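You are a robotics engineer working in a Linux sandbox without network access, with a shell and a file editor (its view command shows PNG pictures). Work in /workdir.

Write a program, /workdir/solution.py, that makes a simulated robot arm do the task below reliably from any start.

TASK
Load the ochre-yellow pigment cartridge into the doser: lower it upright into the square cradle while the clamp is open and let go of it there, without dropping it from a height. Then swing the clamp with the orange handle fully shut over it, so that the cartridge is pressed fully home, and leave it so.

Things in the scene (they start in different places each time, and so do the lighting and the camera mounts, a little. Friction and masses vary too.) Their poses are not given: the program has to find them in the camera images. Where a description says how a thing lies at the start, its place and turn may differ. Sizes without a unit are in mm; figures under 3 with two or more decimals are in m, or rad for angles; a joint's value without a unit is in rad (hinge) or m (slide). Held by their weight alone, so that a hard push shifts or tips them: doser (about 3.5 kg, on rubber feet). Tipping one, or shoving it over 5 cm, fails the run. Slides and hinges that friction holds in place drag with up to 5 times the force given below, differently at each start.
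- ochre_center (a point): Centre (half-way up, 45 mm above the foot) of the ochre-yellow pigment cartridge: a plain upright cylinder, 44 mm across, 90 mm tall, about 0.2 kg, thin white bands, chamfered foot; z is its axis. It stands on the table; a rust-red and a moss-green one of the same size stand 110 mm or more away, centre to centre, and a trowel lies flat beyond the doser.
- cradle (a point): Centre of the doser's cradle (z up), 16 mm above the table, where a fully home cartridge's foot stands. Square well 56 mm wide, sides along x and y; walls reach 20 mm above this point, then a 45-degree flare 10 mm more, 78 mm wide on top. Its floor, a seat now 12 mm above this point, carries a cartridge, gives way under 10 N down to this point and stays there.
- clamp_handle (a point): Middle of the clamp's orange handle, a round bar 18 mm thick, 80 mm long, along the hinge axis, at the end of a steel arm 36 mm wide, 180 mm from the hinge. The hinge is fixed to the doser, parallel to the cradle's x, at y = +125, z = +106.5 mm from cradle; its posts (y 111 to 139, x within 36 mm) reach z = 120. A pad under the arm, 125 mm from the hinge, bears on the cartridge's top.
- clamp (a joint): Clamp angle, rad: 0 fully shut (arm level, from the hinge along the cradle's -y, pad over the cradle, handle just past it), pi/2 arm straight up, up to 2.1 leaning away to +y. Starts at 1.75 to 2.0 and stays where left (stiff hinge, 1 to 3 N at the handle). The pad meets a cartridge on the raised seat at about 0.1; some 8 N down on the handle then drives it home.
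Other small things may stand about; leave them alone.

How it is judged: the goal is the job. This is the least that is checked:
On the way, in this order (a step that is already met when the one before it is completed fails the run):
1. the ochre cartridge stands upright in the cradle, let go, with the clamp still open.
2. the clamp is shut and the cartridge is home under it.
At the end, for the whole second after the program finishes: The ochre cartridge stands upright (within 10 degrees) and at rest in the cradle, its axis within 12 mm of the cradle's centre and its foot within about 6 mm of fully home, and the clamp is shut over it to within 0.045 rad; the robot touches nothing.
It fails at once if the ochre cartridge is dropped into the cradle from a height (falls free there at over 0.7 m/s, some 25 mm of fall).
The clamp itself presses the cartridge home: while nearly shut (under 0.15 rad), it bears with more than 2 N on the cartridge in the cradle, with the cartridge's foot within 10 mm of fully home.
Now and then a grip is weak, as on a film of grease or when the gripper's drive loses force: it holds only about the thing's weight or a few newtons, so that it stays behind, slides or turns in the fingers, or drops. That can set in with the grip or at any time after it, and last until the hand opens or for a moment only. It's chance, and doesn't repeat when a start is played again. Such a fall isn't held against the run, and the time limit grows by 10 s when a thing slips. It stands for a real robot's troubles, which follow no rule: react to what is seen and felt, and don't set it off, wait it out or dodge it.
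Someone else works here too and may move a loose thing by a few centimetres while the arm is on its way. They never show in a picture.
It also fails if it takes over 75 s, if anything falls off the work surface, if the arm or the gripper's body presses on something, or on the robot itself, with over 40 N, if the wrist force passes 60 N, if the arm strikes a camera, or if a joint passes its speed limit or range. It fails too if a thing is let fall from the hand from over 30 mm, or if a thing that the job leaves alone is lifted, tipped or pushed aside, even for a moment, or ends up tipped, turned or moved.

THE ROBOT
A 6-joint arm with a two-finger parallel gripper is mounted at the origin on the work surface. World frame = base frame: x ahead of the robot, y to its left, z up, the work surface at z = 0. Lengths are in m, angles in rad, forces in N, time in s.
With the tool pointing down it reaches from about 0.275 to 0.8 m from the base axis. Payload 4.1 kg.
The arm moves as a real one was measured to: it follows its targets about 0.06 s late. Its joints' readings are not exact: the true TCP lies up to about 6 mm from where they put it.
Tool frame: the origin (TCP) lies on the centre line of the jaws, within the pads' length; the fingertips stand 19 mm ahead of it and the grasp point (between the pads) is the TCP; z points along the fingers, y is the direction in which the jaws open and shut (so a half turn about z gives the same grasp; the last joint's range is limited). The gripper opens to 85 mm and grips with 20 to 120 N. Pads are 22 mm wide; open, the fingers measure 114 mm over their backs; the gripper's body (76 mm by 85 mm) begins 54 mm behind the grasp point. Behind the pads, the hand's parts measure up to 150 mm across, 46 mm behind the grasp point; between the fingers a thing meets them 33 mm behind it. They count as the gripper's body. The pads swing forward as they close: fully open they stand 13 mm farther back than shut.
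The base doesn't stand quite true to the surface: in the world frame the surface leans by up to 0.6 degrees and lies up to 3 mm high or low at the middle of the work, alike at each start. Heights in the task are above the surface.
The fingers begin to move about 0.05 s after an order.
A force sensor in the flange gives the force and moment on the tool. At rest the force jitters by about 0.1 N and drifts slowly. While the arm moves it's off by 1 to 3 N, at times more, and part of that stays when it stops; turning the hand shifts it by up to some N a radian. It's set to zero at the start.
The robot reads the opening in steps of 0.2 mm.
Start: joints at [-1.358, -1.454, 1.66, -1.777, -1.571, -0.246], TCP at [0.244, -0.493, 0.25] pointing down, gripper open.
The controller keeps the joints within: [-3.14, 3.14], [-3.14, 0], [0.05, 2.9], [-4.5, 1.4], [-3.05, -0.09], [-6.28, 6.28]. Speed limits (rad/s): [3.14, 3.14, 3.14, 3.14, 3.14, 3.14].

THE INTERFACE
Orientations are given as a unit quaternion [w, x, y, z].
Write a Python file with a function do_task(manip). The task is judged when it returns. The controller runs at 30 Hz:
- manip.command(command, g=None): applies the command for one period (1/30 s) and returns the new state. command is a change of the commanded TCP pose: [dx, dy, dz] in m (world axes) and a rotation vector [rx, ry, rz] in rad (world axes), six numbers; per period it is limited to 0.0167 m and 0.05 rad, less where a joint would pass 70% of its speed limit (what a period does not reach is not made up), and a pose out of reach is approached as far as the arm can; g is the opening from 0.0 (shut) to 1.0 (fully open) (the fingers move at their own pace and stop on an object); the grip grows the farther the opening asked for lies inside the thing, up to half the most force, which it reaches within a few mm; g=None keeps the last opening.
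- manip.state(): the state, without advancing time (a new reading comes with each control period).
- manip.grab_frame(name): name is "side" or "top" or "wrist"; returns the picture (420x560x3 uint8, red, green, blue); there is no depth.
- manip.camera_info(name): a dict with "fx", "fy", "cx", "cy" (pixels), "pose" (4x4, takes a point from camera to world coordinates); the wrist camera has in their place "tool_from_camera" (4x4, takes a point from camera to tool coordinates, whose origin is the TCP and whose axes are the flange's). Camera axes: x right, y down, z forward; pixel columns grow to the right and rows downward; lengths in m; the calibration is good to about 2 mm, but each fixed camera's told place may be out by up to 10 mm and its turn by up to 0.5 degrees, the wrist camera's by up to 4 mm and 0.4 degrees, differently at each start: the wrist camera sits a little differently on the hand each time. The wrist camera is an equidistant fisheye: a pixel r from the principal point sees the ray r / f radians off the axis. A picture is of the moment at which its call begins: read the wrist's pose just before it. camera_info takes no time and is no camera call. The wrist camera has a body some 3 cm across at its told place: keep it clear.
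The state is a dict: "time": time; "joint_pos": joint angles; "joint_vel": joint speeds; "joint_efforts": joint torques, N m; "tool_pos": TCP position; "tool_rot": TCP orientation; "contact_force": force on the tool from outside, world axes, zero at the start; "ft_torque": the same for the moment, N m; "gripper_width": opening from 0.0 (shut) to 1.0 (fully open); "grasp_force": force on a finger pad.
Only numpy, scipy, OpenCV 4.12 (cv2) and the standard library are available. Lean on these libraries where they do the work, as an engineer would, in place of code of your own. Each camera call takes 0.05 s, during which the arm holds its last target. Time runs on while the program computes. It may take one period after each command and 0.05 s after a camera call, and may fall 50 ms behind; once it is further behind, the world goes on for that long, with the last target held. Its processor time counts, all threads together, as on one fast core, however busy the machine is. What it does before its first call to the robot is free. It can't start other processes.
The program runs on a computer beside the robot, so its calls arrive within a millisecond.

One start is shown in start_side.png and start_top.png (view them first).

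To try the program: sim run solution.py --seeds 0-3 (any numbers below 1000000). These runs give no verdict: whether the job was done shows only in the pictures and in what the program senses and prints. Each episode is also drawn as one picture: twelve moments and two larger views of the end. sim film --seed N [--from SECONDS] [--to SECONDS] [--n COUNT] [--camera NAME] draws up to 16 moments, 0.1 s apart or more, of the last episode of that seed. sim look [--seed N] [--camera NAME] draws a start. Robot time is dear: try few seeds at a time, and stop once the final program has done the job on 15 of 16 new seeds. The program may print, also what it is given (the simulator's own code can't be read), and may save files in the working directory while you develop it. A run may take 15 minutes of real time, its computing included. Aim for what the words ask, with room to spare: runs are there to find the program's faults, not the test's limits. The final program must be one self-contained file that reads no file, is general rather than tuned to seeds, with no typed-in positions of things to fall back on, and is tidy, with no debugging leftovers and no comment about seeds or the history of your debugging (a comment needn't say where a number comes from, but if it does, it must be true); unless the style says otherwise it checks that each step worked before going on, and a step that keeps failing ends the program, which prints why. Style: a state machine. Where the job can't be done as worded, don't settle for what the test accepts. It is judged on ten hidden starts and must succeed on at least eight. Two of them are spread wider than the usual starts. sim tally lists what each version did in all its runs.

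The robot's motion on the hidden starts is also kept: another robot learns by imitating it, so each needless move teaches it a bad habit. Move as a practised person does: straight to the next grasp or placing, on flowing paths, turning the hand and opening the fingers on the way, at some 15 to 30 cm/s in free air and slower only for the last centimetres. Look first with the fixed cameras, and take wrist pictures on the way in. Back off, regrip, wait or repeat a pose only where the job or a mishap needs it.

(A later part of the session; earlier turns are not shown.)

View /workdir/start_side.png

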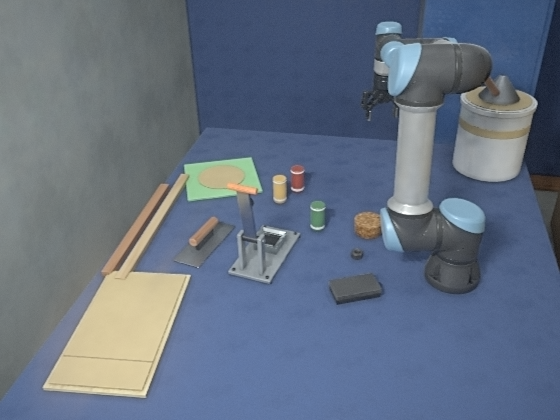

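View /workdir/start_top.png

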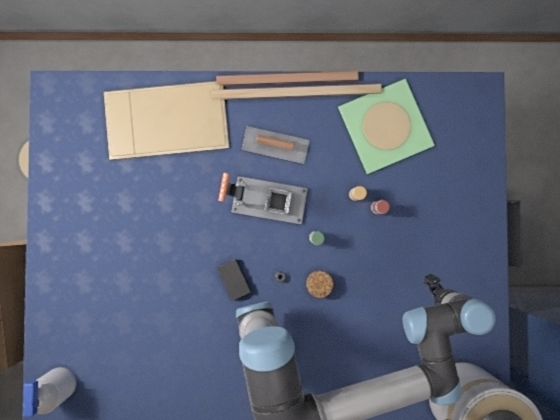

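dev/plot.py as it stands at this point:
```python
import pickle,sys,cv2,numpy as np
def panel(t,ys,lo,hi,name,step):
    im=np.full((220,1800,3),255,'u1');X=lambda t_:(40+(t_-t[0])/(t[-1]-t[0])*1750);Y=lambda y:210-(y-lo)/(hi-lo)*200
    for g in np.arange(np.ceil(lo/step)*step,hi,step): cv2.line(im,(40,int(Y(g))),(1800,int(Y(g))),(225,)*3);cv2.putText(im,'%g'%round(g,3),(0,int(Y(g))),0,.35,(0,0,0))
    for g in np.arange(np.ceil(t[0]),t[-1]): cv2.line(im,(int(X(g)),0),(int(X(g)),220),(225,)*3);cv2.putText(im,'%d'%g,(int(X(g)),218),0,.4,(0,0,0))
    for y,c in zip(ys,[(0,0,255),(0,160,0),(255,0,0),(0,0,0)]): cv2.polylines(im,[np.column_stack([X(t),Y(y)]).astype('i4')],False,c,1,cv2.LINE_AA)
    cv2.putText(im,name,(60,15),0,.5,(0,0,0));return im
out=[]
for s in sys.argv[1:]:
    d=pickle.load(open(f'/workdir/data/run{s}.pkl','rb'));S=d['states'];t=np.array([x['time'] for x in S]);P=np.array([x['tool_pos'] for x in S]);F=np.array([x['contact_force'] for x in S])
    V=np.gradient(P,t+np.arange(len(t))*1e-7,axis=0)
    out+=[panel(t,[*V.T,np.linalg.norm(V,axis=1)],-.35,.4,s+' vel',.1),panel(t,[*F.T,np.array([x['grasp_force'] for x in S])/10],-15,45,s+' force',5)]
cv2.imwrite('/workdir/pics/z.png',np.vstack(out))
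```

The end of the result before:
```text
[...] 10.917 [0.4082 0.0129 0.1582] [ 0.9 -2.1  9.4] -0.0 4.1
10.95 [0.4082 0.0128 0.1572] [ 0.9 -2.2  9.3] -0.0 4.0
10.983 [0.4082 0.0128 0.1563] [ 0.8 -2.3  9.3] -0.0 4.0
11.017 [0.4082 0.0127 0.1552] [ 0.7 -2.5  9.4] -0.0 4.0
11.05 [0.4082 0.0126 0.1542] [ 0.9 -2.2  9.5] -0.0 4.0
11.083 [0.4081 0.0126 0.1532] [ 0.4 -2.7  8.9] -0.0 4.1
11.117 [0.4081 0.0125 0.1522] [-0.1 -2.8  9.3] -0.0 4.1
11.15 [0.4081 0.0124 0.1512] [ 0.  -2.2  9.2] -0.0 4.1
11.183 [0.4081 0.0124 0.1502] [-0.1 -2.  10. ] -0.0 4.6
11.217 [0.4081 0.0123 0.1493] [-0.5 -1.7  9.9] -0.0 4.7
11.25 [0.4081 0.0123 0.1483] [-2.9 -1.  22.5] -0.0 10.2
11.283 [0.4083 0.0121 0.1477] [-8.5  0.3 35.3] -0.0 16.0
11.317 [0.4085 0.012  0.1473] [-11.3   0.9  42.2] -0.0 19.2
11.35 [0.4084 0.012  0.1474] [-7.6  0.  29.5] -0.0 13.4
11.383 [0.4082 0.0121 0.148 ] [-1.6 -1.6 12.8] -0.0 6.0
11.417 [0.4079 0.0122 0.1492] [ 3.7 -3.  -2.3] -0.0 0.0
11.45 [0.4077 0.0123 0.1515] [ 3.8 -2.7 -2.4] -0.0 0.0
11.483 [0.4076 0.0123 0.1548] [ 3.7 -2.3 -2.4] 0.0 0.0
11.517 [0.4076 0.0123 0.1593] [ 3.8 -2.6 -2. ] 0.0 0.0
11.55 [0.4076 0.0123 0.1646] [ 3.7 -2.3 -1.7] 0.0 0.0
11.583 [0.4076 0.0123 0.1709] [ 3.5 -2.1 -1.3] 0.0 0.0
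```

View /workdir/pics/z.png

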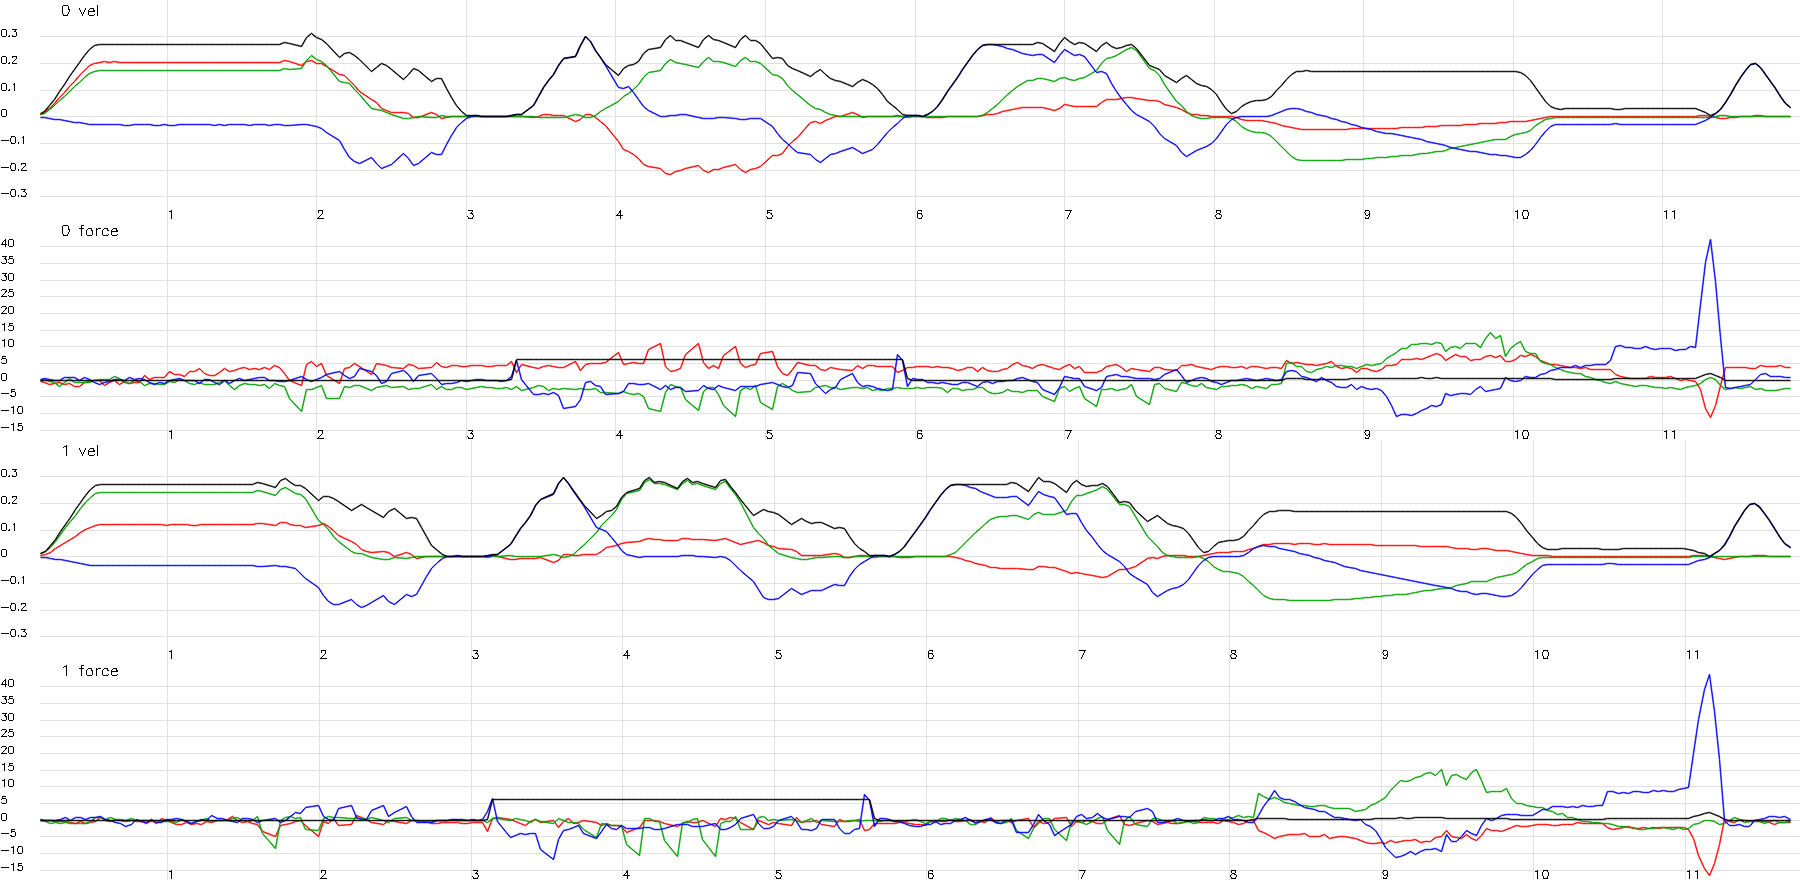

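```bash
cd /workdir; cat > dev/lib.py <<'E'
import pickle,time,sys,types,numpy as np,cv2
S=types.ModuleType('sol');sys.modules['sol']=S
exec(compile(open('/workdir/solution.py').read(),'solution.py','exec'),S.__dict__)
from sol import *
np.set_printoptions(precision=4,suppress=True,linewidth=170)
def mk(f):
    s=f['state'];return View(f['img'],f['info'],s['tool_pos'],Rotation.from_quat(s['tool_rot'],scalar_first=True))
def load(s): return pickle.load(open(f'/workdir/data/run{s}.pkl','rb'))
def draw(im,view,E,col,k=1):
    for p in view.project(E[:,0]): cv2.circle(im,tuple(np.rint((p+.5)*k-.5).astype(int).tolist()),1,col,-1)
def sheet(ims,w=3,name='z'):
    ims=list(ims)+[ims[0]*0]*(-len(ims)%w);cv2.imwrite(f'/workdir/pics/{name}.png',np.vstack([np.hstack(ims[i:i+w]) for i in range(0,len(ims),w)]))
E
cat > dev/cal.py <<'E'
from lib import *
from dataclasses import dataclass
from scipy.optimize import least_squares
def meas(v,E,feat,reach=3):
    e=v.project(E);at=e[:,0];al=unit(e[:,1]-e[:,0]);r=np.column_stack([-al[:,1],al[:,0]]);o=np.arange(-reach-1,reach+1.01,.5)
    st=[v.sample((at+s*al)[:,None]+o[:,None]*r[:,None]) for s in(-1,0,1)];p=np.mean([feat(x) for x in st],0);f=p[:,:-4]-p[:,4:];pk=f.max(1)
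    m=np.maximum(f-.6*pk[:,None],0)*(abs(np.arange(f.shape[1])-f.argmax(1)[:,None])<=3)+1e-9;g=m@o[2:-2]/m.sum(1)
    return at+g[:,None]*r,r,(pk>.1)&(st[1].max(2).min(1)>22)
def dm(q):
    px,y0,y1,pz,rh,rz,wh,wz=q
    return np.concatenate([rectangle_edges((-.065,.065),(-.095,.155),0,.009)*[px/.065,1,1]*[1,(y1-y0)/.25,1]+[0,y0+.095*(y1-y0)/.25,pz],
      rectangle_edges((-.04,.04),(-.04,.04),0,.008)*rh/.04+[0,0,rz],rectangle_edges((.028,-.028),(-.028,.028),0,.006)*wh/.028+[0,0,wz]])
for s in sys.argv[1:]:
    F=load(s)['frames'];V=[mk(f) for f in F];D=find_doser(V[0],(np.array([.52,0,0]),.45));obs=[]
    for v in V[1:-1]:
        if np.linalg.norm(level(v.tool_pos-D.cradle))<.2:
            d=track_doser(v,D)
            if d: D=d;obs.append((v,*meas(v,d.world(S.DOSER_EDGES),lightness)))
    q0=np.array([.065,-.095,.155,0,.04,.03,.028,.02])
    def f(x):
        d=Doser(x[:3],x[3],0);E=d.world(dm([*x[4:11],.02]))[:,0]
        return np.concatenate([(np.sum((v.project(E)-p)*r,1))[ok] for v,p,r,ok in obs])
    r=least_squares(f,np.r_[D.cradle,D.yaw,q0[:7]],loss='cauchy',f_scale=.5,x_scale=.001);print(s,len(obs),r.x,np.median(abs(r.fun)).round(2))
E
cd dev; python3 cal.py 0 1; python3 - <<'E'
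from lib import *
F=load(0)['frames'];sheet([f['img'][...,::-1] for f in [F[i] for i in (5,6,9,11,13,14,15,18,19)]])
E
```

View /workdir/pics/z.png

```text
0 9 [ 0.4186  0.0655  0.017  -0.2731  0.0643 -0.0947  0.1548 -0.002   0.0398  0.0317  0.0279] 0.64
1 6 [ 0.5305  0.1658  0.0148  0.2869  0.0654 -0.0947  0.1575 -0.0053  0.0398  0.0326  0.0278] 0.37
```

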